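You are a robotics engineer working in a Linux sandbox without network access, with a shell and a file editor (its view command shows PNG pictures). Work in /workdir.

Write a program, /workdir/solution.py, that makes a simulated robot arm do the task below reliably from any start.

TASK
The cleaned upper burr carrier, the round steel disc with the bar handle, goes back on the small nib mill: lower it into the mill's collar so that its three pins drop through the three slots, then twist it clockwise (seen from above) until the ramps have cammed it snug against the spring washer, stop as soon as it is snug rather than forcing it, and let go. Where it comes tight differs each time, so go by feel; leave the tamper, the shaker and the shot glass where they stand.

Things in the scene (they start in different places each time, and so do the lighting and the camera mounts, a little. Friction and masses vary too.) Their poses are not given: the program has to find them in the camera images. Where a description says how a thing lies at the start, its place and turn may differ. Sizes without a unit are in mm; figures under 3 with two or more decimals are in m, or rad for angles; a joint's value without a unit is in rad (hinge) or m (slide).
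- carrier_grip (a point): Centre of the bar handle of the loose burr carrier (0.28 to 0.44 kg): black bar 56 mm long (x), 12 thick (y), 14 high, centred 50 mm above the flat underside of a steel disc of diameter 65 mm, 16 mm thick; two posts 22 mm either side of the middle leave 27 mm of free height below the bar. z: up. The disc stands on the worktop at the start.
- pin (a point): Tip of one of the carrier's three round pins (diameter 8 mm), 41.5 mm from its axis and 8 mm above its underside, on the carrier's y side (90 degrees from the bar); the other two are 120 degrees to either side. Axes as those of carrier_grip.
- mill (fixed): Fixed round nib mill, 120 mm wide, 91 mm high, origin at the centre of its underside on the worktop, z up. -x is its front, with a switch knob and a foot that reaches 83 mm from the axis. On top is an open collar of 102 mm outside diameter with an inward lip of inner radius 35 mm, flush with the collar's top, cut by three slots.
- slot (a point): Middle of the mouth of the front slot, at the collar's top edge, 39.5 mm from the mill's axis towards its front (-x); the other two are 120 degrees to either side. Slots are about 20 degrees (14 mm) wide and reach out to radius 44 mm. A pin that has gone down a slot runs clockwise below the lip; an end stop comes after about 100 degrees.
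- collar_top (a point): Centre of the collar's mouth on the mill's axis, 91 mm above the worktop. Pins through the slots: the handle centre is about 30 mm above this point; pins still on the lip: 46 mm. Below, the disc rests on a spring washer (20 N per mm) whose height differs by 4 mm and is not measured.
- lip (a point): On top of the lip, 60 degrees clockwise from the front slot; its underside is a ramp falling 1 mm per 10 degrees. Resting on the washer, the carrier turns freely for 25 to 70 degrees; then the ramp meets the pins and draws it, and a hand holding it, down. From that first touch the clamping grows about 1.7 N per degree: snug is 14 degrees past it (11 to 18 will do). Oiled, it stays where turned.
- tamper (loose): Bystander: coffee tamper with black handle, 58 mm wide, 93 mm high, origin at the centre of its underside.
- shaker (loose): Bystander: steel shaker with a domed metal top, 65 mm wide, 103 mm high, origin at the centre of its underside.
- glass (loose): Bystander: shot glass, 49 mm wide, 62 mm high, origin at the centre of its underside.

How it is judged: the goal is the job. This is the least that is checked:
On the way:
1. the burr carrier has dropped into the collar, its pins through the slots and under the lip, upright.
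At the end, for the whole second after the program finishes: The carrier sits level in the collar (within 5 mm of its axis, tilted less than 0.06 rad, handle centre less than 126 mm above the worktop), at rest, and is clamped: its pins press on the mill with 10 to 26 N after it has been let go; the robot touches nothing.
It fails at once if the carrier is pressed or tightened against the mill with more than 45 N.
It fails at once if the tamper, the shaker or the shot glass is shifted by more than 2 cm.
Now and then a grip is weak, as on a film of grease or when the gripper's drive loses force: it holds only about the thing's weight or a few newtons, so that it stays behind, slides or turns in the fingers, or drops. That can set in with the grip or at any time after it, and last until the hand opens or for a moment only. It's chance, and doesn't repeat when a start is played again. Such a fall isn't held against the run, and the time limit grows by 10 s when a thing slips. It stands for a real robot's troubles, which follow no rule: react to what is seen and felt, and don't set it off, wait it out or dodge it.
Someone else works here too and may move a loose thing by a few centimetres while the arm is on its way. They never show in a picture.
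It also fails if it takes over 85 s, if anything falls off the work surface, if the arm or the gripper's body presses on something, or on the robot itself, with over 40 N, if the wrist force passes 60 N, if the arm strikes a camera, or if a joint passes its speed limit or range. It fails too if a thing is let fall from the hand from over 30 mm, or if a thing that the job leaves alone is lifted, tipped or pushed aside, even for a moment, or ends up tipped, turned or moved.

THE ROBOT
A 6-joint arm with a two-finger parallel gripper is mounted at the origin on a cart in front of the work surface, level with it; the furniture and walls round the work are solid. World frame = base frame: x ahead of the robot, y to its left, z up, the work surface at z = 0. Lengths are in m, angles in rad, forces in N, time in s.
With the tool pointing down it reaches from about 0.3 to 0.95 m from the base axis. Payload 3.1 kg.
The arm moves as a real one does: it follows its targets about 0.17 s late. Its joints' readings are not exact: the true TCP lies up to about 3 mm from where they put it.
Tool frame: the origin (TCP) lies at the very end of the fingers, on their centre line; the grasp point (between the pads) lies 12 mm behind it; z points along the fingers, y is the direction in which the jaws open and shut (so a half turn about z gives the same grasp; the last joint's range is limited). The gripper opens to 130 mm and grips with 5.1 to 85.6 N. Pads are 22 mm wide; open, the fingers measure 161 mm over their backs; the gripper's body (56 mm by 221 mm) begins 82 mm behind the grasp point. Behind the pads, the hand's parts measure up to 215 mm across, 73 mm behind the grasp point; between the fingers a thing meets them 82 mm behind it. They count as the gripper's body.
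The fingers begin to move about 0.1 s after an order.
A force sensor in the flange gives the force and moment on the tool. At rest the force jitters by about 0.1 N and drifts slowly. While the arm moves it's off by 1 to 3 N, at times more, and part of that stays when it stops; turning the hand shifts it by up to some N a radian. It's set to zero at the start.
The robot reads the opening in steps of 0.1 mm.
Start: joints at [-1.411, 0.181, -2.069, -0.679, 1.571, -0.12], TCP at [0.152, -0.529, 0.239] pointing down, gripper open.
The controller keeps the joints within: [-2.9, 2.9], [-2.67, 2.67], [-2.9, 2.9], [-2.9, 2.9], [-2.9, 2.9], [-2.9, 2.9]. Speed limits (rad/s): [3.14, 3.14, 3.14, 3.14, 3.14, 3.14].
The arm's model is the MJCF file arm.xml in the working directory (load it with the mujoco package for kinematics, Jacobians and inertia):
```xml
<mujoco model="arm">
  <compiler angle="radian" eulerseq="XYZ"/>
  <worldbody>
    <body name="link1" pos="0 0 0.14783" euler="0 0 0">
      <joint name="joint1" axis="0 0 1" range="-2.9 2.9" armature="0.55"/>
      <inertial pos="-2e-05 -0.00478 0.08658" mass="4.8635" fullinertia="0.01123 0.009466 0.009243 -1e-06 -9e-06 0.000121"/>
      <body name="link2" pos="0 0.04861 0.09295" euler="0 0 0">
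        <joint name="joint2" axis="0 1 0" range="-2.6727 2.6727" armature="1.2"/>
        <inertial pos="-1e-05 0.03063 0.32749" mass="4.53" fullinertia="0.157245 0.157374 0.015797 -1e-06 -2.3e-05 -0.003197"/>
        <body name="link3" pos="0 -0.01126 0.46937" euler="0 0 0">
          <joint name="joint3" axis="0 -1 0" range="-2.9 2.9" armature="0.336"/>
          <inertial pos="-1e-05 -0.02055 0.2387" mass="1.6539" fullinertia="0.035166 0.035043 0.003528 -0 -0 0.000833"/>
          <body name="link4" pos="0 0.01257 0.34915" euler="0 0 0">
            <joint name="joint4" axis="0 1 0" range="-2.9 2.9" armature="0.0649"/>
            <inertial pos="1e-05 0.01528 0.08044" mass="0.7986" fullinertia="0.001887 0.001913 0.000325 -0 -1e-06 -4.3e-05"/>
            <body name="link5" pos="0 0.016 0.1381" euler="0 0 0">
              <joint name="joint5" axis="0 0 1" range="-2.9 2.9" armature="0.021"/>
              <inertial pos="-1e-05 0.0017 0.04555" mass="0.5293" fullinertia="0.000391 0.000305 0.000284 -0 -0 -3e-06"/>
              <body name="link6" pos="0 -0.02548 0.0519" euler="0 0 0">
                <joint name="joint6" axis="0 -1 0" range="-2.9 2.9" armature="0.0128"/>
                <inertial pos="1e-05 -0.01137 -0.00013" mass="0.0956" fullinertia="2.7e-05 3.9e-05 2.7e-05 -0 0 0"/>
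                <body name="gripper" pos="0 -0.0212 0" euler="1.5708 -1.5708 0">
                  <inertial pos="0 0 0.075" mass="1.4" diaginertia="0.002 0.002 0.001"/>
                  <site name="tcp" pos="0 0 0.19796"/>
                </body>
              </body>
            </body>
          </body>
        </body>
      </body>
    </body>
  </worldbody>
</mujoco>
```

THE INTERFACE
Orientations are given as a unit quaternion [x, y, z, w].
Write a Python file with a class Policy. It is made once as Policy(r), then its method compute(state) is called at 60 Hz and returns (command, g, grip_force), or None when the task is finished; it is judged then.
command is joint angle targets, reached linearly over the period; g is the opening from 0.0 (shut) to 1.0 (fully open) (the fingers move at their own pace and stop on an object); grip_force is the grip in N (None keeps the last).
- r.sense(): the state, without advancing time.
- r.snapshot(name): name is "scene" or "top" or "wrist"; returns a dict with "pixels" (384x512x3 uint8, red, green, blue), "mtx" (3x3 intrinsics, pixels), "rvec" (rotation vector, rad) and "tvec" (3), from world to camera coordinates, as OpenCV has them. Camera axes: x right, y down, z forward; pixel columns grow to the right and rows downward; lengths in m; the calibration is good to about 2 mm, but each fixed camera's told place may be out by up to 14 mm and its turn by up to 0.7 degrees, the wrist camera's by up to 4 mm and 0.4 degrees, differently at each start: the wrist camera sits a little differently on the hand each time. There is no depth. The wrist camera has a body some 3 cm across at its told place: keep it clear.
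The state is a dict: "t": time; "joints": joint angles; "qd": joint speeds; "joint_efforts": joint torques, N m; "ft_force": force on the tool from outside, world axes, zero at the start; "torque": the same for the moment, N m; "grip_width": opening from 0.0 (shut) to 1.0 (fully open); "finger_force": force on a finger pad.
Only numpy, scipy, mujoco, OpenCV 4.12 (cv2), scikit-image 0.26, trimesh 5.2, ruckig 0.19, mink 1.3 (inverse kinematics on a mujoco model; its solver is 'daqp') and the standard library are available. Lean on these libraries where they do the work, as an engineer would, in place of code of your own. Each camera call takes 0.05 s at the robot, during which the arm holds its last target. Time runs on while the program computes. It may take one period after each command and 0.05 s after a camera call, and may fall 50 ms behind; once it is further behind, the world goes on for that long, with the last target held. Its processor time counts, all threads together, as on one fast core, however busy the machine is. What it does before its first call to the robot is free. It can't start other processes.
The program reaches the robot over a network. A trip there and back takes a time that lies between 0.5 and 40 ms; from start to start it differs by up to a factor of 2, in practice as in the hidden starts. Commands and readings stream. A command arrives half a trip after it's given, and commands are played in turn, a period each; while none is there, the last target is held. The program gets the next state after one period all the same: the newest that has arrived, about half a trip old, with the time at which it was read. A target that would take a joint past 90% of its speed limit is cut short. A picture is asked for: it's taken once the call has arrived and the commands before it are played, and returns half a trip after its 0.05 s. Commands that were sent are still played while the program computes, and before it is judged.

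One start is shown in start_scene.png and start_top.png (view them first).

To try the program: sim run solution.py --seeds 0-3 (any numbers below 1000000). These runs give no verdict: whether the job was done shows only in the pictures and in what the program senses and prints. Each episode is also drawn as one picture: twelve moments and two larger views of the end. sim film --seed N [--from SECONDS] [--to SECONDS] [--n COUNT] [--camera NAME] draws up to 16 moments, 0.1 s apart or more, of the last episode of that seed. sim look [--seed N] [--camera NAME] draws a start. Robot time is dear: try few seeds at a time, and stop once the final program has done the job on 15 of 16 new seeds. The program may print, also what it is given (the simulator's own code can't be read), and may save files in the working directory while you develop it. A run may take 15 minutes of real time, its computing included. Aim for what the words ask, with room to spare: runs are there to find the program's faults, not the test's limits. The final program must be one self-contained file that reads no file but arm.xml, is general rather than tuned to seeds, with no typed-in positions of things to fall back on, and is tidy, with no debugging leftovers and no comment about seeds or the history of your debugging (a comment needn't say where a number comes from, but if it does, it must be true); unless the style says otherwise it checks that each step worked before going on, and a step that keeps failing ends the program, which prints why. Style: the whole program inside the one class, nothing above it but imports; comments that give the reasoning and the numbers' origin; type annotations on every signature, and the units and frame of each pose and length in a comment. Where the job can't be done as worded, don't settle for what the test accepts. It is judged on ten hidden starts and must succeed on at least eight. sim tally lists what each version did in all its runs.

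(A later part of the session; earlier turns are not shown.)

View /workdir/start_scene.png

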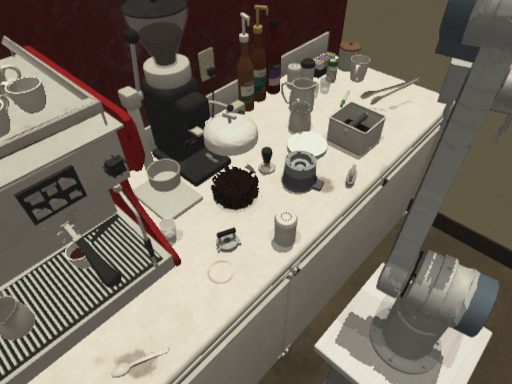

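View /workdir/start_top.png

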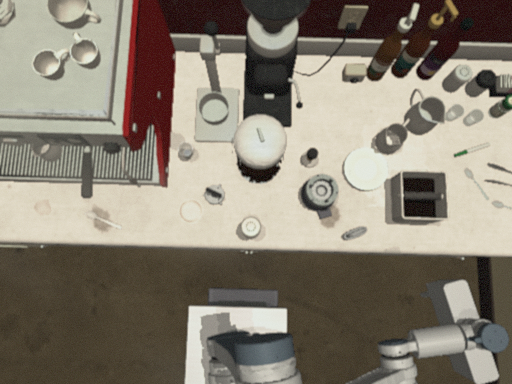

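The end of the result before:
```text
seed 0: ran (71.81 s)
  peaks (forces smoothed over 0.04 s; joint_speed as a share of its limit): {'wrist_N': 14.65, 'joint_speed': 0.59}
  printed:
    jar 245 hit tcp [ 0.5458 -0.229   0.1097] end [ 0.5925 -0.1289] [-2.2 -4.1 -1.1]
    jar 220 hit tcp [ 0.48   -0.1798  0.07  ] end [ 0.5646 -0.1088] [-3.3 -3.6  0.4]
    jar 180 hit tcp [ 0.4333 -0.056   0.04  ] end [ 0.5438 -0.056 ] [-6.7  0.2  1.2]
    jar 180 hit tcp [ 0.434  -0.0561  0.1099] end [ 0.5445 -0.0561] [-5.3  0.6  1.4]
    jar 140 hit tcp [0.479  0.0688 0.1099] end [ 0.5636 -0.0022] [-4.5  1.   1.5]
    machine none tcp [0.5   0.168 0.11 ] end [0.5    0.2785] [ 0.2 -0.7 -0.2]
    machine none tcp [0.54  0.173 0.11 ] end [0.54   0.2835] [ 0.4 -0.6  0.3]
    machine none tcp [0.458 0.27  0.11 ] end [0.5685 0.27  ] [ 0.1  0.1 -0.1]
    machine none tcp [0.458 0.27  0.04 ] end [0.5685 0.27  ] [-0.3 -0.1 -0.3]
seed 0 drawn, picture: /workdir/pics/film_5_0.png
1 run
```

```bash
cd /workdir; cp solution.py v1.py; cat > solution.py <<'E'
from collections.abc import Generator, Sequence
from operator import itemgetter
from typing import Any

import cv2
import mink
import mujoco
import numpy as np
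import ruckig
from scipy.ndimage import map_coordinates
from scipy.optimize import least_squares
from scipy.spatial.transform import Rotation


class Policy:
    """Puts the burr carrier back into the mill and twists it snug.

    The wrist camera finds both parts by matching models of their edges. Its mount is calibrated on
    the mill, so that the mill and the held carrier share one set of errors and these cancel. The
    twist goes by feel: the moment about the vertical shows where the ramps first meet the pins.

    Units are m, rad, N, N m and s unless a comment says otherwise. A "pose" is a 4x4 matrix in the
    world frame unless a comment says otherwise. The other frames, all with z up when level, are:
      hand     the tool frame turned half round about its x: origin at the TCP, jaws along y
      carrier  origin in the middle of the underside, x along the bar, one pin on +y
      mill     origin at collar_top, one slot on -x
    A "target" is the hand frame in the world as (x, y, z, yaw, pitch, roll), its yaw not wrapped.
    The steps are generators; each yield lets one control period pass.
    """

    class Setback(Exception):
        """A step failed in a way that letting go, looking and gripping afresh may cure."""

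    class Failure(Exception):
        """The job cannot be finished."""

    Step = Generator[None, None, Any]
    View = dict[str, Any]           # one wrist picture and the poses it was taken from, see _look
    Match = tuple[np.ndarray, ...]  # model edge points paired with picture edges, see _match

    DT = 1 / 60      # s, control period
    STROKE = 0.130   # m, the gripper's full opening
    ATTEMPTS = 6     # grips before giving up; more would not fit into the time allowed

    # Heights in m, world frame.
    COLLAR_Z = 0.091  # the collar's top, from the task
    CARRY_Z = 0.165   # TCP when travelling: the carrier clears the 103 mm shaker even if it has slid
    # Heights in m of the carrier's underside in the mill frame.
    ON_LIP_Z = -0.004   # pins resting on the lip, from the task (handle at 46 mm)
    SEATED_Z = -0.023   # on the washer, as seen in trials, give or take 3 mm
    THROUGH_Z = -0.015  # the task's limit (handle under 126 mm): lower than this, the pins are through
    # Heights in m of the TCP in the carrier frame; the bar spans 43 to 57 mm.
    GRIP_Z = 0.035   # the pads cover the bar and the tips stay about 8 mm above the collar
    HOVER_Z = 0.080  # for a last look with the tips clear of the bar
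    GRIP_FORCE = 75.0  # N; a hard grip keeps the bar from winding up in the pads

    # Twist angles in rad, clockwise from the slots. The task has the first touch at 25 to 70 degrees.
    SURELY_FREE = np.radians(14)
    SNUG = np.radians(14)        # past the first touch, from the task
    SWEEP = np.radians(90)       # the latest touch, SNUG and some slack; the end stop is at 100
    WIND_UP = np.radians(1.0)    # the bar lags the hand by about this when snug, as seen in trials
    RAMP = 0.001 / np.radians(10)  # m of fall per rad, from the task
    SPRING = 20e3                # N/m, the washer, from the task

    # Fixed furniture that the 221 mm wide hand must keep out of; m, world frame. The jar's outline
    # was measured by touch, the rest triangulated from the fixed cameras' pictures.
    JAR = (0.627, -0.055, 0.083, 0.315)  # glass bean jar: axis x, y, radius, height
    MACHINE = (0.565, 0.245, 0.520)      # espresso machine: least x, least y, height
    # Outline of the hand as (x, y, lowest z, radius) in m, hand frame: the gripper's body, the
    # wrist camera, and the fingers with the carrier.
    OUTLINE = np.array([(x, y, 0.085, 0.0) for x in (-0.028, 0.028) for y in np.linspace(-0.1105, 0.1105, 9)]
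                       + [(0.069, 0.018, 0.155, 0.022), (0.0, 0.0, -0.040, 0.045)])
    # Targets from which the wrist camera overlooks the front strip of the worktop.
    SURVEY = np.array([(0.46, y, 0.38, 0.0, 0.0, 0.0) for y in (-0.08, 0.08, -0.28)])

    # Share of visible model edges found in the picture. In trials, true poses scored over 0.7 and
    # false ones under 0.45.
    FOUND, CERTAIN = 0.55, 0.72

    def __init__(self, r: Any) -> None:
        cv2.setNumThreads(1)  # all threads' time counts, so more of them gain nothing
        self.model = mujoco.MjModel.from_xml_path("arm.xml")
        self.data = mujoco.MjData(self.model)
        self.ik = mink.Configuration(self.model)
        self.ik_task = mink.FrameTask("tcp", "site", position_cost=1.0, orientation_cost=1.0)
        self.mill_edges, self.carrier_edges = self._edge_models()
        # The wrist camera's true mount against the told one, camera frame: shift (m), rotation
        # vector (rad), and the relative error of the focal length.
        self.mount_error = np.zeros(7)
        self.mill = np.eye(4)     # pose of the mill, once found
        self.held = np.eye(4)     # pose of the gripped carrier in the hand frame
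        self.held_width = 0.0     # m, the jaws' gap on the bar
        self.unloaded = 0.0       # N, world z: the force reading with nothing hanging on the hand
        self.weight = 3.5         # N, the middle of the task's range until it has been weighed

        self.robot = r
        self.state = r.sense()
        self.history = [self.state]
        self.ik.update(np.array(self.state["joints"]))
        self.target = self._target_at(self._hand(), 0.0)
        self.opening = self.STROKE  # m, ordered gap of the jaws
        self.steps = self._job()

    def compute(self, state: dict[str, Any]) -> tuple[np.ndarray, float, float] | None:
        """Advances the job by one period and turns its target into joint angles."""
        self.state = state
        self.history = self.history[-29:] + [state]
        try:
            next(self.steps)
        except StopIteration:
            return None
        except self.Failure as why:
            print(f"Giving up: {why}.")
            return None
        yaw, pitch, roll = self.target[3:]
        tool = mink.SO3.from_rpy_radians(roll + np.pi, pitch, yaw)
        self.ik_task.set_target(mink.SE3.from_rotation_and_translation(tool, self.target[:3]))
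        for _ in range(2):  # the target moves little in a period, so two Newton steps converge
            self.ik.integrate_inplace(mink.solve_ik(self.ik, [self.ik_task], 1.0, "daqp", 1e-8, limits=[]), 1.0)
        return self.ik.q.copy(), self.opening / self.STROKE, self.GRIP_FORCE

    # ---------------------------------------------------------------- the job

    def _job(self) -> Step:
        """The whole task. After any setback it carries on from wherever the carrier is then seen."""
        self.mill, overview = yield from self._survey(self.mill_edges)
        carrier = self._locate(overview, self.carrier_edges, self.target[:2], (0.17, 0.33))
        if carrier is None:
            carrier, _ = yield from self._survey(self.carrier_edges)
        yield from self._calibrate(overview, self._plan(carrier)[1])

        for _ in range(self.ATTEMPTS):
            try:
                carrier = yield from self._grip(carrier)
                if not self._is_seated(carrier):
                    yield from self._lift()
                    yield from self._insert()
                snug = yield from self._twist()
                yield from self._let_go()
                yield from self._confirm(snug)
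                return
            except self.Setback as why:
                print(f"Setback at {self.state['t']:.1f} s: {why}.")
                yield from self._let_go()
                carrier = yield from self._find_carrier()
        raise self.Failure(f"all {self.ATTEMPTS} attempts met a setback")

    def _survey(self, edges: np.ndarray) -> Step:
        """Looks along the worktop for a part; returns its pose and the view that showed it."""
        for target in self.SURVEY:
            yield from self._travel(target)
            view = yield from self._look()
            pose = self._locate(view, edges, target[:2], (0.17, 0.33))  # m, about half the camera's field
            if pose is not None:
                return pose, view
        raise self.Failure("the mill is not in sight" if edges is self.mill_edges
                           else "the carrier is not in sight, or does not stand handle up")

    def _calibrate(self, overview: View, insert_yaw: float) -> Step:
        """Finds the mill's pose and the camera's mount error together.

        The mount error turns with the hand and the mill does not, so pictures from both ends of
        the coming twist tell them apart; the distant overview tells a tilt from a shift.
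        """
        views, matches = [overview], [self._match(overview, self.mill_edges, self.mill, 1.5)]
        for yaw in (insert_yaw - self.SWEEP, insert_yaw, insert_yaw - self.SWEEP / 2):
            yield from self._travel(np.r_[self.mill[:2, 3], self.CARRY_Z, yaw, 0.0, 0.0])
            view = yield from self._look()
            pose = self._locate(view, self.mill_edges, self.mill[:2, 3], (0.03, 0.03))
            if pose is not None:
                # The collar repeats every third of a turn: name its slots alike in all views.
                change = self._yaw(pose) - self._yaw(self.mill)
                pose = pose @ self._pose((0, 0, 0), self._wrap(change, 2 * np.pi / 3) - change)
                views.append(view)
                matches.append(self._match(view, self.mill_edges, pose, 1.5))
            if len(views) == 3:
                break
        else:
            raise self.Failure("the mill cannot be made out from close by")
        # Height and tilt are known but for the joints' errors (3 mm at the TCP, from the task).
        sigma = np.array([0.01, 0.01, 0.002, 0.003, 0.003, 0.1])
        prior = self._pose((*self.mill[:2, 3], self.COLLAR_Z), self._yaw(self.mill))
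        for tolerance in (4.0, 0.4):  # pixels: first pull the views together, then shed stray edges
            self.mill = self._level(self._solve(views, matches, prior, sigma, tolerance, calibrate=True))
        if min(self._score(view, self.mill_edges, self.mill) for view in views[1:]) < self.FOUND:
            raise self.Failure("the pictures of the mill do not agree with each other")

    def _find_carrier(self) -> Step:
        """Returns the carrier's pose, looking first below the hand and then ever more widely."""
        for half in (0.06, 0.14):  # m, half the side of the square searched
            view = yield from self._look()
            carrier = self._locate(view, self.carrier_edges, self.target[:2], (half, half))
            if carrier is not None:
                return carrier
            yield from self._move(np.r_[self.target[:2], 0.24, self.target[3], 0.0, 0.0])
        carrier, _ = yield from self._survey(self.carrier_edges)
        return carrier

    def _grip(self, carrier: np.ndarray) -> Step:
        """Closes the jaws on the bar; returns the pose at which the carrier stood."""
        for _ in range(5):
            # Someone may move it while the arm is on its way, so go down only after a look from
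            # right above has found it in place.
            yaw, _ = self._plan(carrier)
            quarters = round((yaw - self._yaw(carrier)) / (np.pi / 2))
            bar = 0.056 if quarters % 2 else 0.012  # m between the pads: the bar's length or thickness
            grasp = self._pose((0, 0, self.GRIP_Z), quarters * np.pi / 2)  # hand in the carrier frame
            self.opening = bar + (0.024 if quarters % 2 else 0.036)
            hover = carrier @ self._pose((0, 0, self.HOVER_Z - self.GRIP_Z)) @ grasp
            yield from self._travel(self._target_at(hover, yaw))
            expected = carrier
            carrier = yield from self._find_carrier()
            shift, turn = self._difference(expected, carrier)
            if shift < 0.008 and turn < 0.15 and self.target[2] < hover[2, 3] + 0.01:
                break
        else:
            raise self.Failure("the carrier is never seen twice in the same place")

        goal = self._target_at(carrier @ grasp, yaw)
        if self._clearance(goal) < 0.0:
            raise self.Failure("there is no room for the hand where the carrier stands")
        yield from self._move(goal, 0.08)
        yield from self._wait(0.35)
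        self.unloaded = self._force_z(6)
        self.opening = 0.0
        yield from self._await_jaws()
        self.held, self.held_width = np.linalg.inv(grasp), self._gap()
        if abs(self.held_width - bar) > 0.003:
            raise self.Setback("the jaws did not close flat on the bar")
        if self._grip_disturbed():
            raise self.Setback("the grip is weak")
        return carrier

    def _lift(self) -> Step:
        """Lifts a little and goes on only if the carrier is seen and felt to have come along."""
        start, expected = self.target[2], self.held
        yield from self._move(self.target + (0, 0, 0.012, 0, 0, 0), 0.06)
        yield from self._see_held()
        weight, slid = self.unloaded - self._force_z(), expected[2, 3] - self.held[2, 3]
        # The lightest carrier weighs 2.7 N; the reading may be off by about 1 N after a move.
        if weight < 1.5 or slid > 0.003 or self._grip_disturbed():
            yield from self._lower(start + max(slid, 0.0), 0.008, self._force_z() + 2.0)
            raise self.Setback("the carrier slid in the fingers when lifted")
        self.weight = float(np.clip(weight, 2.75, 4.3))  # the task's 0.28 to 0.44 kg

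    def _insert(self) -> Step:
        """Carries the carrier to the mill and lowers it through the slots on to the washer."""
        _, yaw = self._best_insertion(self._yaw(self.held))
        slots = yaw + self._yaw(self.held)  # the carrier's world yaw with its pins over the slots
        carry = self.CARRY_Z - self.GRIP_Z - self.mill[2, 3]
        yield from self._travel(self._target_for(carry, slots, yaw))
        for attempt, aside in enumerate(np.radians((0, 0, 2.5, -2.5))):  # slots leave a pin 2 degrees' play
            view = yield from self._see_held()
            if attempt:
                # The collar shows round the carrier, so this one picture relates the two directly.
                sigma = np.array([0.003, 0.003, 0.0005, 0.001, 0.001, 0.05])
                mill, score = self._fit(view, self.mill_edges, self.mill, sigma, (8, 6, 4, 2.5, 1.5))
                if score > 0.4:  # the carrier hides the rest
                    slots += self._wrap(self._yaw(mill) - self._yaw(self.mill))
                    self.mill = self._level(mill)
            hanging = self._force_z()
            self.unloaded = hanging + self.weight
            height = (self._pose_of(self.target) @ self.held)[2, 3] - self.mill[2, 3]
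            yield from self._move(self._target_for(height, slots + aside, self.target[3]))
            # The arm runs on for 0.2 s after a touch, so it creeps where the lip or the washer may
            # be met. Rows: underside height in the mill frame, speed in m/s, rise in force in N.
            for z, speed, rise in ((self.ON_LIP_Z + 0.007, 0.030, 5.0), (self.ON_LIP_Z - 0.003, 0.007, 4.0),
                                   (self.SEATED_Z + 0.006, 0.010, 4.0), (self.SEATED_Z - 0.008, 0.004, 2.2)):
                floor = self._target_for(z, slots + aside, self.target[3])[2]
                if (yield from self._lower(floor, speed, hanging + rise)):
                    break
            before = self.held
            view = yield from self._see_held()
            shift, turn = self._difference(before, self.held)
            if shift > 0.002 or turn > 0.04 or self._grip_disturbed():
                raise self.Setback("the carrier slid in the fingers on the way down")
            if self._is_seated(view["hand"] @ self.held):
                return
            print(f"The pins did not go through the slots at {self.state['t']:.1f} s.")
            yield from self._move(self._target_for(self.ON_LIP_Z + 0.008, slots, self.target[3]), 0.03)
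        raise self.Failure("the pins do not go through the slots")

    def _twist(self) -> Step:
        """Turns the seated carrier clockwise until it is snug; returns the angle from the slots."""
        view = yield from self._see_held()
        before, carrier = self.held, view["hand"] @ self.held
        angle = self._twist_angle(carrier)
        zero = self.target[3] + angle  # the hand's world yaw with the pins at the slots

        # The first touch can only be felt coming from where the carrier turns freely. One gripped
        # afresh may be up to 18 degrees tight, so it is first eased back by 24.
        start = max(self.SURELY_FREE, angle - np.radians(24))
        yield from self._turn_yielding(zero - start, np.radians(16), 0.0)
        touch, free = yield from self._feel_for_ramp(zero - self.SWEEP + self.SNUG - np.radians(4))
        # Pressing the washer down by hand puts the touch off by as much ramp as that takes up.
        touch += (free["force"] - self.unloaded) / self.SPRING / self.RAMP
        yield from self._turn_yielding(touch - self.SNUG - self.WIND_UP, np.radians(6), self.RAMP, free)

        view = yield from self._see_held()
        carrier = view["hand"] @ self.held
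        if self._difference(before, self.held)[1] > np.radians(3) or self._grip_disturbed():
            raise self.Setback("the carrier turned in the fingers")
        past = np.degrees(touch - self.target[3] - self._wrap(self._yaw(self.held) - self._yaw(before)))
        print(f"First touch at {np.degrees(zero - touch):.1f} degrees, turned {past:.1f} past it; "
              f"the washer's travel puts the clamping at {self._clamping(free):.1f} N.")
        if past < 11.0:  # the task's least
            raise self.Setback("the twist had to stop short of snug")
        return self._twist_angle(carrier)

    def _feel_for_ramp(self, last_yaw: float) -> Step:
        """Turns clockwise at a fixed height until the ramps are felt.

        Returns the hand's world yaw at the first touch, and the TCP's world height, the upward
        force and the moment about the vertical as they were just before it.
        """
        log = []  # rows: the hand's measured yaw, its height, force, moment
        while self.target[3] > last_yaw:
            self._turn_by(-np.radians(13) * self.DT)
            yield
            if self._grip_disturbed():
                raise self.Setback("the grip gave way while turning")
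            hand = self._hand()
            log.append((self._target_at(hand, self.target[3])[3], hand[2, 3],
                        self.state["ft_force"][2], self.state["torque"][2]))
            if len(log) < 36:  # the arm takes 0.3 s to get going
                continue
            # The readings drift as the hand turns, so compare with those of 4 to 8 degrees ago.
            rows = np.array(log[max(18, len(log) - 38):])
            _, height, force, moment = np.median(rows[:max(8, len(rows) - 18)], axis=0)
            recent = rows[-3:].mean(axis=0)
            # The moment jitters by about 0.006 N m, and on the ramp it grows by some 0.04 a degree.
            if recent[3] - moment > 0.07 or (recent[3] - moment > 0.03 and force - recent[2] > 3.0):
                smooth = np.convolve(rows[:, 3], np.ones(3) / 3, "valid")
                calm = np.flatnonzero(smooth < moment + 0.008)
                touch = rows[calm[-1] + 1 if len(calm) else 0, 0]
                return touch, {"height": height, "force": force, "moment": moment}
        raise self.Setback("the ramps were not felt")

    def _turn_yielding(self, yaw: float, speed: float, fall: float, free: dict[str, float] | None = None) -> Step:
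        """Turns the hand to a world yaw at speed (rad/s) while its height yields to the force on it.

        fall is the expected descent in m per rad. With the readings from before the touch (free),
        the turn ends early rather than force the carrier.
        """
        while abs(yaw - self.target[3]) > 1e-6:
            step = np.clip(yaw - self.target[3], -speed * self.DT, speed * self.DT)
            self._turn_by(step)
            # Lean on the washer with 1 N so as to stay in touch with it. The gain of 0.2 mm/s per N
            # keeps the loop calm in spite of the arm's 0.2 s delay.
            give = np.clip(0.0002 * (self._force_z(3) - self.unloaded - 1.0), -0.002, 0.002)
            self.target[2] += give * self.DT + fall * step
            yield
            if self._grip_disturbed():
                raise self.Setback("the grip gave way while turning")
            # Snug took under 1 N m in trials; the task's limit on the clamping is 26 N.
            if free and (self.state["torque"][2] - free["moment"] > 1.4 or self._clamping(free) > 24.0):
                return

    def _clamping(self, free: dict[str, float]) -> float:
        """The pins' force once let go, in N, from how far the washer has been drawn down."""
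        return float(self.SPRING * (free["height"] - self._hand(4)[2, 3]) + free["force"] - self.unloaded)

    def _let_go(self) -> Step:
        """Opens the jaws and backs off upwards to where the carrier can be seen."""
        self.opening = max(self._gap(), 0.012) + 0.026
        yield from self._await_jaws()
        away = self._pose_of(self.target) @ self._pose((0, 0, self.HOVER_Z - self.GRIP_Z))
        yield from self._move(self._target_at(away, self.target[3]), 0.15)

    def _confirm(self, snug: float) -> Step:
        """Checks that the carrier has stayed level in the collar at the twist angle snug."""
        carrier = yield from self._find_carrier()
        if not self._is_seated(carrier) or abs(self._twist_angle(carrier) - snug) > np.radians(3):
            raise self.Setback("the carrier did not stay as it was left")
        print(f"Done at {self.state['t']:.1f} s: the carrier is seated and snug.")

    def _is_seated(self, carrier: np.ndarray) -> bool:
        """Whether a carrier at this pose is level in the collar with its pins through the slots."""
        local = np.linalg.solve(self.mill, carrier)  # mill frame
        # Limits from the task: 5 mm off the axis, 0.06 rad of tilt.
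        return bool(np.hypot(*local[:2, 3]) < 0.005 and local[2, 3] < self.THROUGH_Z and local[2, 2] > np.cos(0.06))

    def _twist_angle(self, carrier: np.ndarray) -> float:
        """How far a carrier at this pose is turned clockwise from the slots, -10 to 110 degrees."""
        angle = self._yaw(self.mill) + np.pi / 2 - self._yaw(carrier)
        return self._wrap(angle - np.radians(50), 2 * np.pi / 3) + np.radians(50)

    # ---------------------------------------------------------------- choosing the hand's yaw

    def _plan(self, carrier: np.ndarray) -> tuple[float, float]:
        """Chooses the hand's world yaw for gripping the carrier, and the one for inserting it."""
        options = []
        for quarters in range(-4, 5):
            yaw = self._yaw(carrier) + quarters * np.pi / 2
            if self._is_seated(carrier):
                insert_yaw = yaw + self._twist_angle(carrier)
                room = self._room(carrier[:3, 3], insert_yaw - self.SWEEP, min(insert_yaw, yaw + np.radians(24)))
            else:
                room, insert_yaw = self._best_insertion(-quarters * np.pi / 2)
                room = min(room, self._room(carrier[:3, 3], yaw, yaw))
            # Across the bar the pads drive it by shape, on its ends by friction alone, so the ends
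            # must gain 12 mm of room to be chosen. Among equals, the shortest turn wins.
            options.append((room - 0.012 * (quarters % 2) - 0.001 * abs(yaw - self.target[3]), yaw, insert_yaw))
        return max(options)[1:]

    def _best_insertion(self, held_yaw: float) -> tuple[float, float]:
        """The room (m) and hand yaw of the best way to put pins over slots; held_yaw: hand frame."""
        seat = self.mill[:3, 3] + (0, 0, self.SEATED_Z)
        yaws = self._yaw(self.mill) + np.pi / 2 - held_yaw + 2 * np.pi / 3 * np.arange(-4, 5)
        return max((self._room(seat, yaw - self.SWEEP, yaw) - 0.0005 * abs(yaw - self.SWEEP / 2), yaw) for yaw in yaws)

    def _room(self, place: np.ndarray, least: float, most: float) -> float:
        """Least clearance in m, 20 mm being plenty, over a range of yaws with the carrier at place (world)."""
        # Joint 6 = joint 1 - yaw must stay within 2.9; the arm's sideways offset puts joint 1 about
        # 0.13 rad short of the TCP's bearing.
        joint1 = np.arctan2(place[1], place[0]) - 0.13
        if max(most - joint1, joint1 - least) > 2.7:
            return -np.inf
        tcp = place + (0, 0, self.GRIP_Z)
        return min(0.020, *(self._clearance(np.r_[tcp, yaw, 0.0, 0.0]) for yaw in np.linspace(least, most, 12)))

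    def _clearance(self, target: np.ndarray) -> float:
        """Distance in m from the hand at this target to the furniture; negative inside it."""
        hand = self._pose_of(target)
        x, y, z = (self.OUTLINE[:, :3] @ hand[:3, :3].T + hand[:3, 3]).T
        radius = self.OUTLINE[:, 3]
        jar = np.maximum(np.hypot(x - self.JAR[0], y - self.JAR[1]) - self.JAR[2] - radius, z - self.JAR[3])
        dx, dy = self.MACHINE[0] - x, self.MACHINE[1] - y
        beside = np.hypot(np.maximum(dx, 0), np.maximum(dy, 0)) + np.minimum(np.maximum(dx, dy), 0)
        return float(min(jar.min(), np.maximum(beside - radius, z - self.MACHINE[2]).min()))

    # ---------------------------------------------------------------- moving and feeling

    def _travel(self, goal: np.ndarray) -> Step:
        """Goes to a target above the loose things, swerving towards the robot if furniture is in the way."""
        path = [goal]
        if np.linalg.norm(goal[:2] - self.target[:2]) > 0.015 or abs(goal[3] - self.target[3]) > 0.15:
            up, over = (np.r_[t[:2], max(t[2], self.CARRY_Z), t[3:]] for t in (self.target, goal))
            needed = min(0.014, self._clearance(up), self._clearance(over)) - 0.002  # m
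            routes = [[up, over]]
            for lane in (0.47, 0.44, 0.41):  # m, world x; in the last the hand clears the jar at any yaw
                first, second = (np.r_[min(t[0], lane), t[1:]] for t in (up, over))
                routes += [[up, (first + second) / 2, over], [up, first, over], [up, second, over],
                           [up, first, second, over]]
            for route in routes:
                if all(self._clearance(t) > needed for a, b in zip(route, route[1:]) for t in np.linspace(a, b, 20)):
                    break
            path = route + path
        for waypoint in path:
            yield from self._move(waypoint)

    def _move(self, goal: np.ndarray, speed: float = 0.35) -> Step:
        """Moves in a straight line to a target, from rest to rest, at up to speed (m/s) along each axis."""
        if np.allclose(goal, self.target, rtol=0.0, atol=1e-5):
            return
        request, path = ruckig.InputParameter(6), ruckig.Trajectory(6)
        request.current_position, request.target_position = list(self.target), list(goal)
        request.max_velocity = [speed] * 3 + [1.5] * 3  # with joint 1's share, joint 6 stays under 80 %
        request.max_acceleration = [0.9] * 3 + [4.0] * 3  # under 0.1 g on the held carrier
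        request.max_jerk = [6.0] * 3 + [25.0] * 3
        request.synchronization = ruckig.Synchronization.Phase
        ruckig.Ruckig(6).calculate(request, path)
        for t in np.arange(self.DT, path.duration + self.DT, self.DT):
            self.target = np.array(path.at_time(min(t, path.duration))[0])
            yield

    def _lower(self, floor: float, speed: float, limit: float) -> Step:
        """Lowers the TCP to world height floor at speed (m/s); returns True if it had to stop sooner.

        It stops when the upward force reading passes limit, or the bar has left the jaws.
        """
        while self.target[2] > floor:
            if self._force_z(3) > limit or self._gap() < self.held_width - 0.003:
                return True
            self.target[2] -= speed * self.DT
            yield
        return False

    def _turn_by(self, angle: float) -> None:
        """Turns the target about the vertical through the held carrier's middle, anticlockwise."""
        axis = (self._pose_of(self.target) @ self.held)[:2, 3]
        self.target[:2] = axis + self._pose((0, 0, 0), angle)[:2, :2] @ (self.target[:2] - axis)
        self.target[3] += angle

    def _wait(self, seconds: float) -> Step:
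        for _ in range(round(seconds / self.DT)):
            yield

    def _await_jaws(self) -> Step:
        """Waits until the jaws, which start 0.1 s late, have stood still for 0.15 s; 2 s at most."""
        yield from self._wait(0.35)
        for _ in range(100):
            if np.ptp([state["grip_width"] for state in self.history[-9:]]) * self.STROKE < 0.00015:
                return
            yield

    def _gap(self) -> float:
        """The measured gap of the jaws in m."""
        return self.state["grip_width"] * self.STROKE

    def _grip_disturbed(self) -> bool:
        """Whether the drive has lost force, or the bar has prised the jaws apart or left them."""
        squeeze = max(state["finger_force"] for state in self.history[-4:])
        return squeeze < 0.4 * self.GRIP_FORCE or abs(self._gap() - self.held_width) > 0.001

    def _force_z(self, count: int = 10) -> float:
        """The upward force reading in N, world frame, averaged over the last count periods."""
        return float(np.mean([state["ft_force"][2] for state in self.history[-count:]]))

    def _hand(self, count: int = 1) -> np.ndarray:
        """The hand's pose by the joint readings of the last count periods."""
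        self.data.qpos[:] = np.mean([state["joints"] for state in self.history[-count:]], axis=0)
        mujoco.mj_kinematics(self.model, self.data)
        hand = self._pose(self.data.site("tcp").xpos)
        hand[:3, :3] = self.data.site("tcp").xmat.reshape(3, 3) * (1, -1, -1)
        return hand

    # ---------------------------------------------------------------- geometry

    @staticmethod
    def _pose(xyz: Sequence[float], yaw: float = 0.0) -> np.ndarray:
        """A level pose from a position (m) and a yaw."""
        pose = np.eye(4)
        pose[:2, :2] = [[np.cos(yaw), -np.sin(yaw)], [np.sin(yaw), np.cos(yaw)]]
        pose[:3, 3] = xyz
        return pose

    def _pose_of(self, target: np.ndarray) -> np.ndarray:
        """The hand's pose at a target."""
        pose = self._pose(target[:3])
        pose[:3, :3] = Rotation.from_euler("ZYX", target[3:]).as_matrix()
        return pose

    def _target_at(self, hand: np.ndarray, near_yaw: float) -> np.ndarray:
        """The target for a pose of the hand, its yaw taken within half a turn of near_yaw."""
        yaw, pitch, roll = Rotation.from_matrix(hand[:3, :3]).as_euler("ZYX")
        return np.r_[hand[:3, 3], near_yaw + self._wrap(yaw - near_yaw), pitch, roll]

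    def _target_for(self, z: float, yaw: float, near_yaw: float) -> np.ndarray:
        """The target that holds the carrier level on the mill's axis at height z (mill frame) and a world yaw."""
        carrier = self._pose(self.mill[:3, 3] + (0, 0, z), yaw)
        return self._target_at(carrier @ np.linalg.inv(self.held), near_yaw)

    def _level(self, pose: np.ndarray) -> np.ndarray:
        """The pose without its tilt if that is under 1.5 degrees, which the camera's noise can reach."""
        return self._pose(pose[:3, 3], self._yaw(pose)) if pose[2, 2] > np.cos(np.radians(1.5)) else pose

    @staticmethod
    def _nudge(pose: np.ndarray, step: np.ndarray) -> np.ndarray:
        """The pose moved in its own frame by step: a shift (m), then a rotation vector (rad)."""
        change = np.eye(4)
        change[:3, :3], change[:3, 3] = cv2.Rodrigues(step[3:6])[0], step[:3]
        return pose @ change

    @staticmethod
    def _difference(a: np.ndarray, b: np.ndarray) -> tuple[float, float]:
        """The distance (m) and the angle between two poses given in the same frame."""
        turn = Rotation.from_matrix(a[:3, :3].T @ b[:3, :3]).magnitude()
        return float(np.linalg.norm(a[:3, 3] - b[:3, 3])), float(turn)

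    @staticmethod
    def _yaw(pose: np.ndarray) -> float:
        return float(np.arctan2(pose[1, 0], pose[0, 0]))

    @staticmethod
    def _wrap(angle: float, period: float = 2 * np.pi) -> float:
        return (angle + period / 2) % period - period / 2

    # ---------------------------------------------------------------- seeing

    def _look(self) -> Step:
        """Lets the lagging arm come to rest and returns a view from the wrist camera."""
        yield from self._wait(0.4)
        shot = self.robot.snapshot("wrist")
        world_to_camera = self._pose(np.ravel(shot["tvec"]))
        world_to_camera[:3, :3] = cv2.Rodrigues(np.array(shot["rvec"], float))[0]
        return {
            "grey": cv2.GaussianBlur(shot["pixels"].astype(np.float32).mean(axis=2), (0, 0), 0.6),
            "intrinsics": np.array(shot["mtx"]),       # pixels
            "camera": np.linalg.inv(world_to_camera),  # the camera's told pose
            "hand": self._hand(2),                     # the hand's pose
            "gap": self._gap(),                        # m between the jaws
        }

    def _see_held(self) -> Step:
        """Measures the carrier's pose in the hand anew, as it may have slid; returns the view."""
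        view = yield from self._look()
        if abs(self._gap() - self.held_width) > 0.005:
            raise self.Setback("the carrier has left the fingers")
        expected = view["hand"] @ self.held
        sigma = np.array([0.005, 0.005, 0.005, 0.03, 0.03, 0.05])
        carrier, score = self._fit(view, self.carrier_edges, expected, sigma)
        if score < self.CERTAIN:  # it can slide 22 mm before the bar leaves the pads
            heights = expected[2, 3] - np.array([0.0, 0.008, 0.016])
            fits = self._candidates(view, self.carrier_edges, heights, expected[:2, 3], (0.03, 0.03))
            carrier, score = max([(carrier, score), *fits], key=itemgetter(1))
        if score > self.FOUND:  # otherwise the last measurement is the best there is
            self.held = self._level(np.linalg.solve(view["hand"], carrier))
        return view

    def _locate(self, view: View, edges: np.ndarray, centre: np.ndarray, half: Sequence[float]) -> np.ndarray | None:
        """A part's pose within half (m) of centre (world x, y), or None if it is not seen there."""
        if edges is self.mill_edges:
            fits = self._candidates(view, edges, [self.COLLAR_Z], centre, half)
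        else:
            fits = self._candidates(view, edges, [0.0], centre, half)
            if (np.abs(self.mill[:2, 3] - centre) < half).all():  # it may also be in or on the collar
                heights = self.mill[2, 3] + np.array([self.SEATED_Z, (self.SEATED_Z + self.ON_LIP_Z) / 2, self.ON_LIP_Z])
                if max(fits, key=itemgetter(1))[1] < self.CERTAIN:
                    fits += self._candidates(view, edges, heights, self.mill[:2, 3], (0.03, 0.03))
        pose, score = max(fits, key=itemgetter(1))
        return self._level(pose) if score > self.FOUND else None

    def _candidates(self, view: View, edges: np.ndarray, heights: Sequence[float], centre: np.ndarray,
                    half: Sequence[float]) -> list[tuple[np.ndarray, float]]:
        """Fitted poses with their scores, searched for at each world height (m) in turn."""
        tilt = 0.03 if edges is self.carrier_edges else 0.003
        sigma = np.array([0.01, 0.01, 0.004, tilt, tilt, 0.1])
        fits = [self._fit(view, edges, self._search(view, edges, z, centre, half, np.zeros((1, 3))), sigma)
                for z in heights]
        if len(heights) > 1 and max(fits, key=itemgetter(1))[1] < self.CERTAIN:
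            # Off the worktop the carrier may be askew, in the fingers or with a pin caught on the lip.
            leans = np.array([(size * np.cos(a), size * np.sin(a), 0.0)
                              for size in np.radians((10, 20)) for a in np.radians(range(0, 360, 36))])
            guess = self._search(view, edges, float(np.median(heights)), centre, half, leans)
            fits.append(self._fit(view, edges, guess, 2 * sigma, (6, 4, 4, 2.5, 1.5)))
        return fits

    def _edge_models(self) -> tuple[np.ndarray, np.ndarray]:
        """Points on the visible edges of the mill and of the carrier, each in its own frame.

        Columns: x, y, z (m); the edge's level normal; 1 if the side behind the normal is known to
        be the darker one; the half height (m) of a side face whose outline the edge is. Sizes below
        are in mm and degrees: the screws, hub and slot sides measured in wrist pictures, the rest
        from the task.
        """
        def arc(centre: Sequence[float], radius: float, z: float, degrees: Sequence[float], dark: int) -> np.ndarray:
            normals = np.c_[np.cos(np.radians(degrees)), np.sin(np.radians(degrees))]
            return np.array([(*(centre + radius * n), z, *n, dark, 0) for n in normals])

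        def line(ends: Sequence[Sequence[float]], z: float, count: int, normal: Sequence[float], dark: int,
                 face: float = 0) -> np.ndarray:
            return np.array([(*xy, z, *normal, dark, face) for xy in np.linspace(*ends, count)])

        def thrice(rows: list[np.ndarray], first: float) -> np.ndarray:
            copies = []
            for degrees in (first, first + 120, first + 240):
                copy, turn = np.vstack(rows), self._pose((0, 0, 0), np.radians(degrees))[:2, :2]
                copy[:, :2], copy[:, 3:5] = copy[:, :2] @ turn.T, copy[:, 3:5] @ turn.T
                copies.append(copy)
            return np.vstack(copies)

        mill = thrice([
            arc((0, 0), 51, 0, range(0, 120, 6), 0),                    # collar
            arc((0, 0), 35, 0, range(15, 106, 6), 1),                   # lip
            arc((0, 0), 44, 0, (-5, 0, 5), 1),                          # slot: end and sides
            line(((36.5, 5.5), (42, 6.6)), 0, 4, (-0.2, 0.98), 1),
            line(((36.5, -5.5), (42, -6.6)), 0, 4, (-0.2, -0.98), 1),
            arc((23.75, 41.14), 3, 0, range(0, 360, 45), 1),            # screw
        ], 180)
        disc = thrice([
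            arc((0, 0), 32.5, 16, range(12, 109, 6), 0),                # rim
            arc((0, 0), 10.5, 16, range(0, 120, 20), 1),                # hub
            arc((24, 0), 2.7, 16, range(0, 360, 45), 1),                # screw
            line(((34.5, 4), (37.5, 4)), 8, 2, (0, 1), 0),              # pin: sides and tip
            line(((34.5, -4), (37.5, -4)), 8, 2, (0, -1), 0),
            arc((37.5, 0), 4, 8, (-50, -20, 20, 50), 0),
        ], 90)
        bar = [line(((-24, 6 * s), (24, 6 * s)), 50, 14, (0, s), 1, 4) for s in (1, -1)]
        bar += [line(((28 * s, -3), (28 * s, 3)), 50, 4, (s, 0), 1, 4) for s in (1, -1)]
        to_metres = np.array([1e-3, 1e-3, 1e-3, 1, 1, 1, 1e-3])
        return mill * to_metres, np.vstack([disc, *bar]) * to_metres

    def _search(self, view: View, edges: np.ndarray, z: float, centre: np.ndarray, half: Sequence[float],
                leans: np.ndarray) -> np.ndarray:
        """The rough pose, at world height z within half (m) of centre, whose edges best fit the view.

        The picture is laid flat at each height that the model has edges at. Every model point then
        votes, for all places at once, by how well the gradient there follows its normal. Gradients
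        of the logarithm count alike in light and shadow. leans: world rotation vectors to try.
        """
        cell, pad = 0.00175, 40  # m per cell; a border in cells that holds either part
        size = (2 * np.array(half) / cell).astype(int) + 1
        corner = centre - np.array(half)
        origin = corner - (pad + 0.25) * cell  # of a grid twice as fine, which is averaged down
        projection, log_grey = self._projection(view, self.mount_error), np.log(view["grey"] + 10)
        votes = {}  # by (height, polarity known, direction in 16ths of a turn)
        for level in np.unique(edges[:, 2]):
            plane = np.array([[cell / 2, 0, origin[0]], [0, cell / 2, origin[1]], [0, 0, z + level], [0, 0, 1]])
            flat = cv2.warpPerspective(log_grey, projection @ plane, tuple(2 * (size + 2 * pad)),
                                       flags=cv2.INTER_LINEAR | cv2.WARP_INVERSE_MAP, borderMode=cv2.BORDER_REPLICATE)
            flat = cv2.resize(flat, tuple(size + 2 * pad), interpolation=cv2.INTER_AREA)
            gx, gy = (cv2.Sobel(flat, cv2.CV_32F, *order, scale=1 / 8) for order in ((1, 0), (0, 1)))
            norm = np.sqrt(gx * gx + gy * gy + 0.025 ** 2)  # under 2.5 % a cell is texture, not an edge
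            gx, gy = gx / norm, gy / norm
            for k in range(8):
                along = cv2.addWeighted(gx, np.cos(k * np.pi / 8), gy, np.sin(k * np.pi / 8), 0)
                signed = cv2.GaussianBlur(along * np.abs(along), (3, 3), 0.6)
                either = cv2.GaussianBlur(2 * along * along - gx * gx - gy * gy, (3, 3), 0.6)
                votes.update({(level, 1, k): signed, (level, 1, k + 8): -signed,
                              (level, 0, k): either, (level, 0, k + 8): either})

        ray = np.r_[centre, z] - view["camera"][:3, 3]
        found = []
        for yaw in np.radians(range(0, 360, 6) if edges is self.carrier_edges else range(-60, 60, 4)):
            directions = np.rint((np.arctan2(edges[:, 4], edges[:, 3]) + yaw) * 8 / np.pi).astype(int) % 16
            maps = [votes[level, dark, k] for (level, dark), k in zip(edges[:, [2, 5]].tolist(), directions.tolist())]
            for lean in leans:
                turn = cv2.Rodrigues(lean)[0] @ self._pose((0, 0, 0), yaw)[:3, :3]
                points = edges[:, :3] @ turn.T
                # A leaning point is slid along the line of sight back to the height of its map.
                points -= np.outer(points[:, 2] - edges[:, 2], ray / ray[2])
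                cells = np.clip(np.rint(points[:, :2] / cell).astype(int) + pad, 0, 2 * pad)
                total = np.zeros(size[::-1], np.float32)
                for (i, j), vote in zip(cells.tolist(), maps):
                    total += vote[j:j + size[1], i:i + size[0]]
                found.append((*cv2.minMaxLoc(total)[1::2], turn))
        _, place, turn = max(found, key=itemgetter(0))
        pose = self._pose((*(corner + cell * np.array(place)), z))
        pose[:3, :3] = turn
        return pose

    def _fit(self, view: View, edges: np.ndarray, pose: np.ndarray, sigma: np.ndarray,
             reaches: Sequence[float] = (4, 2.5, 1.5)) -> tuple[np.ndarray, float]:
        """Refines a pose on edges sought within shrinking reaches (pixels); returns it and its score."""
        for reach in reaches:
            pose = self._solve([view], [self._match(view, edges, pose, reach)], pose, sigma, reach / 4)
        return pose, self._score(view, edges, pose)

    def _score(self, view: View, edges: np.ndarray, pose: np.ndarray) -> float:
        """The share of visible model points within 0.8 pixels of an edge; a mere glimpse counts less."""
        offsets = self._match(view, edges, pose, 1.5)[3]
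        return float((np.abs(offsets) < 0.8).sum() / max(len(offsets), 0.4 * len(edges)))

    def _solve(self, views: list[View], matches: list[Match], pose: np.ndarray, sigma: np.ndarray,
               tolerance: float, calibrate: bool = False) -> np.ndarray:
        """The pose that brings the matched points on to their edges; calibrate also solves for the mount.

        sigma says how far the given pose is trusted (m and rad, its own frame). Misses well beyond
        tolerance (pixels) count for little.
        """
        # The mount may be out by 4 mm and 0.007 rad, from the task.
        scale = np.r_[sigma, [0.003] * 3, [0.005] * 3, 0.005] if calibrate else sigma

        def residuals(x: np.ndarray) -> np.ndarray:
            moved = self._nudge(pose, x * scale)
            mount = (x * scale)[6:] if calibrate else self.mount_error
            miss = np.concatenate([
                ((self._project(self._projection(view, mount) @ moved, points) - pixels) * normals).sum(axis=1)
                for view, (points, normals, pixels, _) in zip(views, matches)])
            # Cauchy loss on the edges, which are good to about 0.7 pixels, but not on the priors.
            return np.r_[np.sign(miss) * tolerance * np.sqrt(np.log1p((miss / tolerance) ** 2)) / 0.7, x]

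        start = np.zeros(len(scale))
        if calibrate:
            start = np.r_[np.linalg.solve(pose, self.mill)[:3, 3], np.zeros(3), self.mount_error] / scale
        best = least_squares(residuals, start, method="lm", max_nfev=20 * len(scale), xtol=1e-3, ftol=1e-4).x * scale
        if calibrate:
            self.mount_error = best[6:]
        return self._nudge(pose, best)

    def _match(self, view: View, edges: np.ndarray, pose: np.ndarray, reach: float) -> Match:
        """Seeks, along each visible model point's normal, the best edge within reach (pixels).

        Returns, for the points that found one, the points (m, the part's frame), the normals in the
        picture and the edges' pixels; then all visible points' offsets in pixels, inf if none.
        """
        rows = self._visible(view, edges, pose)
        projection = self._projection(view, self.mount_error) @ pose
        pixels = self._project(projection, rows[:, :3])
        inside = ((pixels > 3) & (pixels < np.array(view["grey"].shape[::-1]) - 4)).all(axis=1)
        rows, pixels = rows[inside], pixels[inside]
        tangent = self._project(projection, rows[:, :3] + 1e-4 * rows[:, [4, 3, 2]] * (-1, 1, 0)) - pixels
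        tangent /= np.linalg.norm(tangent, axis=1, keepdims=True)
        normal = tangent[:, ::-1] * (-1, 1)

        # Brightness on three lines across each edge, every quarter pixel.
        steps = np.arange(-reach - 1, reach + 1.01, 0.25)
        at = (pixels[:, None, None] + steps[:, None, None] * normal[:, None, None]
              + np.array([[-0.7], [0.0], [0.7]]) * tangent[:, None, None])
        strip = map_coordinates(view["grey"], [at[..., 1], at[..., 0]], order=1, mode="nearest")
        profile = strip.mean(axis=2)
        across = profile[:, 4:] - profile[:, :-4]
        across = np.where(rows[:, 5:6] > 0, across, np.abs(across))
        along = np.abs(strip[:, 3:-3, 2] - strip[:, 3:-3, 0]) / 1.4
        before, slope, after, steps = across[:, :-2], across[:, 1:-1], across[:, 2:], steps[3:-3]

        # An edge is a peak of slope that runs the model's way. Its contrast is capped so that a
        # hard shadow does not outbid a faint edge that lies nearer.
        contrast = slope / (profile[:, 3:-3] + 10)
        peaks = (slope >= before) & (slope > after) & (contrast > 0.015) & (slope > 1.5 * along)
        merit = peaks * np.sqrt(np.clip(contrast, 0, 0.15)) * np.exp(-0.5 * (steps / reach) ** 2)
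        best = np.arange(len(rows)), merit.argmax(axis=1)
        curvature = np.maximum((2 * slope - before - after)[best], 1e-6)
        offset = steps[best[1]] + 0.125 * (after - before)[best] / curvature  # the parabola's vertex
        found = merit[best] > 0
        edge_pixels = pixels + offset[:, None] * normal
        return rows[found, :3], normal[found], edge_pixels[found], np.where(found, offset, np.inf)

    def _visible(self, view: View, edges: np.ndarray, pose: np.ndarray) -> np.ndarray:
        """The rows of an edge model that the camera can see when the part is at pose."""
        camera = self._nudge(view["camera"], self.mount_error)
        rows = edges.copy()

        def seen_from(frame: np.ndarray) -> tuple[np.ndarray, np.ndarray]:
            """The points and the camera's place (m) in the frame with this pose."""
            part = np.linalg.solve(frame, pose)
            return rows[:, :3] @ part[:3, :3].T + part[:3, 3], np.linalg.solve(frame, camera)[:3, 3]

        def radius_at(z: float, points: np.ndarray, eye: np.ndarray) -> np.ndarray:
            """How far from the frame's axis (m) each line of sight passes height z."""
            crossing = points + (eye - points) * ((z - points[:, 2]) / (eye[2] - points[:, 2]))[:, None]
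            return np.hypot(crossing[:, 0], crossing[:, 1])

        def behind(boxes: Sequence[Sequence[float]], points: np.ndarray, eye: np.ndarray) -> np.ndarray:
            """Which lines of sight pass through one of the boxes (least x, y, z, then greatest; m)."""
            corners = np.reshape(boxes, (-1, 2, 1, 3))
            shares = (corners - points) / (eye - points + 1e-12)
            enter, leave = shares.min(axis=1).max(axis=2), shares.max(axis=1).min(axis=2)
            return ((enter < leave) & (leave > 0)).any(axis=0)

        # A side face turned to the camera shows its lower edge as the outline, otherwise its upper.
        points, eye = seen_from(pose)
        rows[:, 2] -= edges[:, 6] * np.sign(((eye - points)[:, :2] * edges[:, 3:5]).sum(axis=1))
        gap = view["gap"] / 2
        hidden = behind([(-0.013, gap - 0.001, -0.001, 0.013, gap + 0.018, 0.1),     # fingers, hand frame
                         (-0.013, -gap - 0.018, -0.001, 0.013, 0.001 - gap, 0.1),
                         (-0.1, -0.12, 0.092, 0.03, 0.12, 0.13)],                    # gripper's body
                        *seen_from(view["hand"]))
        if edges is self.carrier_edges:
            handle = [(-0.029, -0.007, 0.044, 0.029, 0.007, 0.056),                  # bar, carrier frame
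                      (0.017, -0.005, 0.017, 0.027, 0.005, 0.044),                   # posts
                      (-0.027, -0.005, 0.017, -0.017, 0.005, 0.044)]
            hidden |= (points[:, 2] < 0.03) & behind(handle, points, eye)
            hidden |= (points[:, 2] < 0.012) & (radius_at(0.016, points, eye) < 0.0335)  # pins behind the disc
            points, eye = seen_from(self.mill)
            in_collar = (points[:, 2] < 0) & (np.hypot(points[:, 0], points[:, 1]) < 0.051)
            hidden |= in_collar & (radius_at(0.0, points, eye) > 0.0345)                 # under the lip
        return rows[~hidden]

    def _projection(self, view: View, mount_error: np.ndarray) -> np.ndarray:
        """The 3x4 matrix from world points (m) to pixels, corrected for the mount's error."""
        intrinsics = view["intrinsics"].copy()
        intrinsics[[0, 1], [0, 1]] *= 1 + mount_error[6]
        return intrinsics @ np.linalg.inv(self._nudge(view["camera"], mount_error))[:3]

    @staticmethod
    def _project(projection: np.ndarray, points: np.ndarray) -> np.ndarray:
        """The pixels at which a 3x4 matrix puts points (m)."""
        image = points @ projection[:, :3].T + projection[:, 3]
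        return image[:, :2] / image[:, 2:]
E
cat > devtail.py <<'E'

import pickle as _pk, time as _tm
np.set_printoptions(precision=2,suppress=True,linewidth=200)
_Base=Policy
def _f(x):
    if isinstance(x,np.ndarray) and x.shape==(4,4): return np.r_[x[:3,3]*1e3,np.degrees(Rotation.from_matrix(x[:3,:3]).as_euler('xyz'))].round(1)
    if isinstance(x,float): return round(float(x),3)
    return x
class _Rec:
    def __init__(s,r,o): s.r=r; s.o=o
    def sense(s): return s.r.sense()
    def snapshot(s,n):
        c=s.r.snapshot(n); s.o.shots.append(dict(c,t=s.o.state['t'],hand=s.o._hand(2),gap=s.o._gap(),mount=s.o.mount_error.copy(),mill=s.o.mill.copy())); return c
class Policy(_Base):
    def __init__(s,r):
        s.shots=[];s.log=[];s.notes=[]; s.fn='d/r_%d.pk'%int(_tm.time()*1000); s.sc=[]; s.minclear=1
        super().__init__(_Rec(r,s))
    def _note(s,*a):
        s.notes.append((s.state['t'],a)); print('%.1f'%s.state['t'],*[_f(x) for x in a])
    def _fit(s,*a):
        o=super()._fit(*a); s.sc.append(round(o[1],2)); s.last=o[0]; s.shots[-1].setdefault('fits',[]).append((len(a[1]),*o)); return o
    def _locate(s,v,e,*a):
        s.sc=[]; o=super()._locate(v,e,*a); s._note('mill' if e is s.mill_edges else 'carr',o,s.sc); return o
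    def _see_held(s):
        s.sc=[]; v=yield from super()._see_held(); s._note('held',np.linalg.solve(v['hand'],s.last),s.sc,'zrel',((v['hand']@s.held)[2,3]-s.mill[2,3])*1e3,'F',s._force_z()-s.unloaded); return v
    def _calibrate(s,*a):
        yield from super()._calibrate(*a); s._note('calib',s.mill,s.mount_error*1e3)
    def _feel_for_ramp(s,*a):
        o=yield from super()._feel_for_ramp(*a); s._note('ramp preload',o[1]['force']-s.unloaded,'cmd past',np.degrees(o[0]-s.target[3])); return o
    def compute(s,st):
        try: out=super().compute(st)
        except Exception:
            import traceback; print(traceback.format_exc()); out=None
        T=s._hand(); s.minclear=min(s.minclear,s._clearance(s.target))
        s.log.append(np.r_[st['t'],s.target[:4],T[:3,3],s._yaw(T),st['ft_force'],st['torque'],st['grip_width']*.13,st['finger_force']])
        if out is None or (st['t']>83 and len(s.log)%120==0):
            _pk.dump((s.shots,np.array(s.log),s.notes),open(s.fn,'wb')); print(s.fn,'minclear',round(s.minclear,4))
        return out
E
cat solution.py devtail.py > dev.py; sim run dev.py --seeds 1-3
```

```text
seed 1: ran (34.68 s, 1.74 s of it while the program computed)
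  peaks (forces smoothed over 0.04 s; joint_speed as a share of its limit): {'wrist_N': 6.73, 'joint_speed': 0.48}
  printed:
    2.2 mill [ 499.2 -255.8   91.1    0.     0.    25.6] [0.82]
    2.2 carr [549.1 100.9  -1.6   0.    0.  -20.1] [0.92]
    5.7 mill [ 507.6 -257.1   92.6    0.     0.    25.1] [0.92]
    7.8 mill [ 501.9 -255.    92.5    0.     0.    25.2] [0.89]
    7.8 calib [ 503.7 -258.9   91.4    0.     0.    25.5] [ 3.43 -0.5   0.89  6.64  0.94 -4.61 -1.63]
    12.4 carr [552.7  95.5  -0.3   0.    0.  -19.8] [0.92]
    14.8 held [ -0.5  -0.2 -35.4   0.4   0.1   0.8] [0.8] zrel -80.587 F -4.713
    19.3 held [ -0.6   0.  -35.1   0.6   0.2   0.6] [0.78] zrel 38.852 F -4.339
    25.1 held [ -0.7   0.  -35.9   0.6  -0.1   0.6] [0.74] zrel -23.181 F 2.901
    25.5 held [ -0.7  -0.  -35.8   0.5   0.1   0.6] [0.69, 0.67, 0.69, 0.69, 0.69] zrel -23.413 F 5.488
    30.1 ramp preload 6.557 cmd past 5.996
    31.5 held [ -0.5  -0.2 -35.8  -0.   -0.1   0.7] [0.72, 0.75, 0.75, 0.74] zrel -24.074 F -2.241
    First touch at 44.6 degrees, turned 15.1 past it; the washer's travel puts the clamping at 19.4 N.
    33.2 carr [ 503.3 -258.4   67.3    0.     0.   -63.5] [0.13, 0.88, 0.88, 0.49]
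    Done at 33.2 s: the carrier is seated and snug.
    d/r_1799222380036.pk minclear 0.0102
seed 2: ran (38.92 s, 2.44 s of it while the program computed)
  peaks (forces smoothed over 0.04 s; joint_speed as a share of its limit): {'wrist_N': 8.2, 'joint_speed': 0.57}; upsets: ['carrier was moved 19 mm at 9.8 s']
  printed:
    2.2 mill [524.3 138.8  89.    0.    0.  -23.9] [0.87]
    2.2 carr [ 427.8 -148.1   -5.5    0.     0.   -43.8] [0.89]
    6.2 mill [529.5 140.7  91.2   0.    0.  -24.1] [0.87]
    8.3 mill [524.9 141.2  91.3   0.    0.  -24.3] [0.84]
    8.3 calib [526.9 138.6  91.3   0.    0.  -23.9] [ 0.07 -3.36 -0.16 -0.7  -0.68 -3.3  -2.36]
    11.5 carr [ 451.  -155.8   -0.9    0.     0.   -43.5] [0.89]
    14.1 carr [ 451.1 -155.7   -0.9    0.     0.   -43.5] [0.83]
    16.5 held [  0.5  -0.1 -34.4  -0.1   0.1  -0. ] [0.9] zrel -79.9 F -5.175
    20.6 held [  0.1  -0.1 -36.6   0.1  -0.1   0. ] [0.86] zrel 36.513 F -4.779
    27.1 held [ -1.5  -0.4 -36.7  -0.1   6.2  -0.5] [0.65, 0.65, 0.65, 0.6, 0.46] zrel -24.645 F 2.634
    28.1 held [ -1.6  -0.3 -36.5   0.5   6.5   0.9] [0.65, 0.65, 0.64, 0.6, 0.49] zrel -24.606 F 5.836
    33.9 ramp preload 7.891 cmd past 5.507
    35.2 held [ -1.9  -0.2 -36.3   0.1   6.6   0. ] [0.65, 0.67, 0.69, 0.69, 0.51] zrel -25.915 F -5.315
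    First touch at 61.3 degrees, turned 14.3 past it; the washer's travel puts the clamping at 17.3 N.
    37.4 carr [ 526.1  138.9   64.5    0.     0.  -128.9] [0.21, 0.8, 0.8, 0.33]
    Done at 37.4 s: the carrier is seated and snug.
    d/r_1799222380038.pk minclear 0.006
seed 3: ran (34.62 s, 0.82 s of it while the program computed)
  peaks (forces smoothed over 0.04 s; joint_speed as a share of its limit): {'wrist_N': 7.33, 'joint_speed': 0.6}; upsets: ['carrier was moved 25 mm at 7.9 s']
  printed:
    2.2 mill [ 460.4 -221.1   92.2    0.     0.     4.4] [0.76]
    2.2 carr [479.  123.1  -1.7   0.    0.  148.9] [0.88]
    5.1 mill [ 463.9 -221.2   93.7    0.     0.     4.2] [0.85]
    7.2 mill [ 462.3 -221.4   93.5    0.     0.     4.2] [0.78]
    7.2 calib [ 463.2 -222.1   91.8    0.     0.     4.5] [ 0.56  1.18  2.03  7.15  1.82 -4.5  -2.23]
    10.5 carr [468.3 140.1   1.2   0.    0.  148.8] [0.86]
    13.0 carr [467.9 139.9  -0.7   0.    0.  149.2] [0.86]
    15.5 held [   0.1   -0.2  -34.8   -0.3    0.4 -179.7] [0.89] zrel -80.515 F -4.317
    19.6 held [   0.1   -0.1  -34.9   -0.3    0.4 -179.8] [0.88] zrel 38.1 F -3.937
    25.4 held [ -0.3   0.1 -35.4  -0.6   0.1 180. ] [0.77] zrel -23.56 F 3.082
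    25.8 held [  -0.2    0.1  -35.5   -0.7    0.2 -180. ] [0.74] zrel -23.664 F 5.135
    29.9 ramp preload 6.581 cmd past 5.041
    31.4 held [  -0.1   -0.2  -35.7   -0.4    0.4 -178.8] [0.77] zrel -24.622 F -5.916
    First touch at 46.8 degrees, turned 13.8 past it; the washer's travel puts the clamping at 19.4 N.
    33.1 carr [ 462.4 -221.3   67.5    0.     0.   153.7] [0.28, 0.85, 0.86, 0.37]
    Done at 33.1 s: the carrier is seated and snug.
    d/r_1799222380035.pk minclear 0.0122
seed 1 drawn, picture: /workdir/pics/film_8_1.png
seed 2 drawn, picture: /workdir/pics/film_8_2.png
seed 3 drawn, picture: /workdir/pics/film_8_3.png
3 run
```

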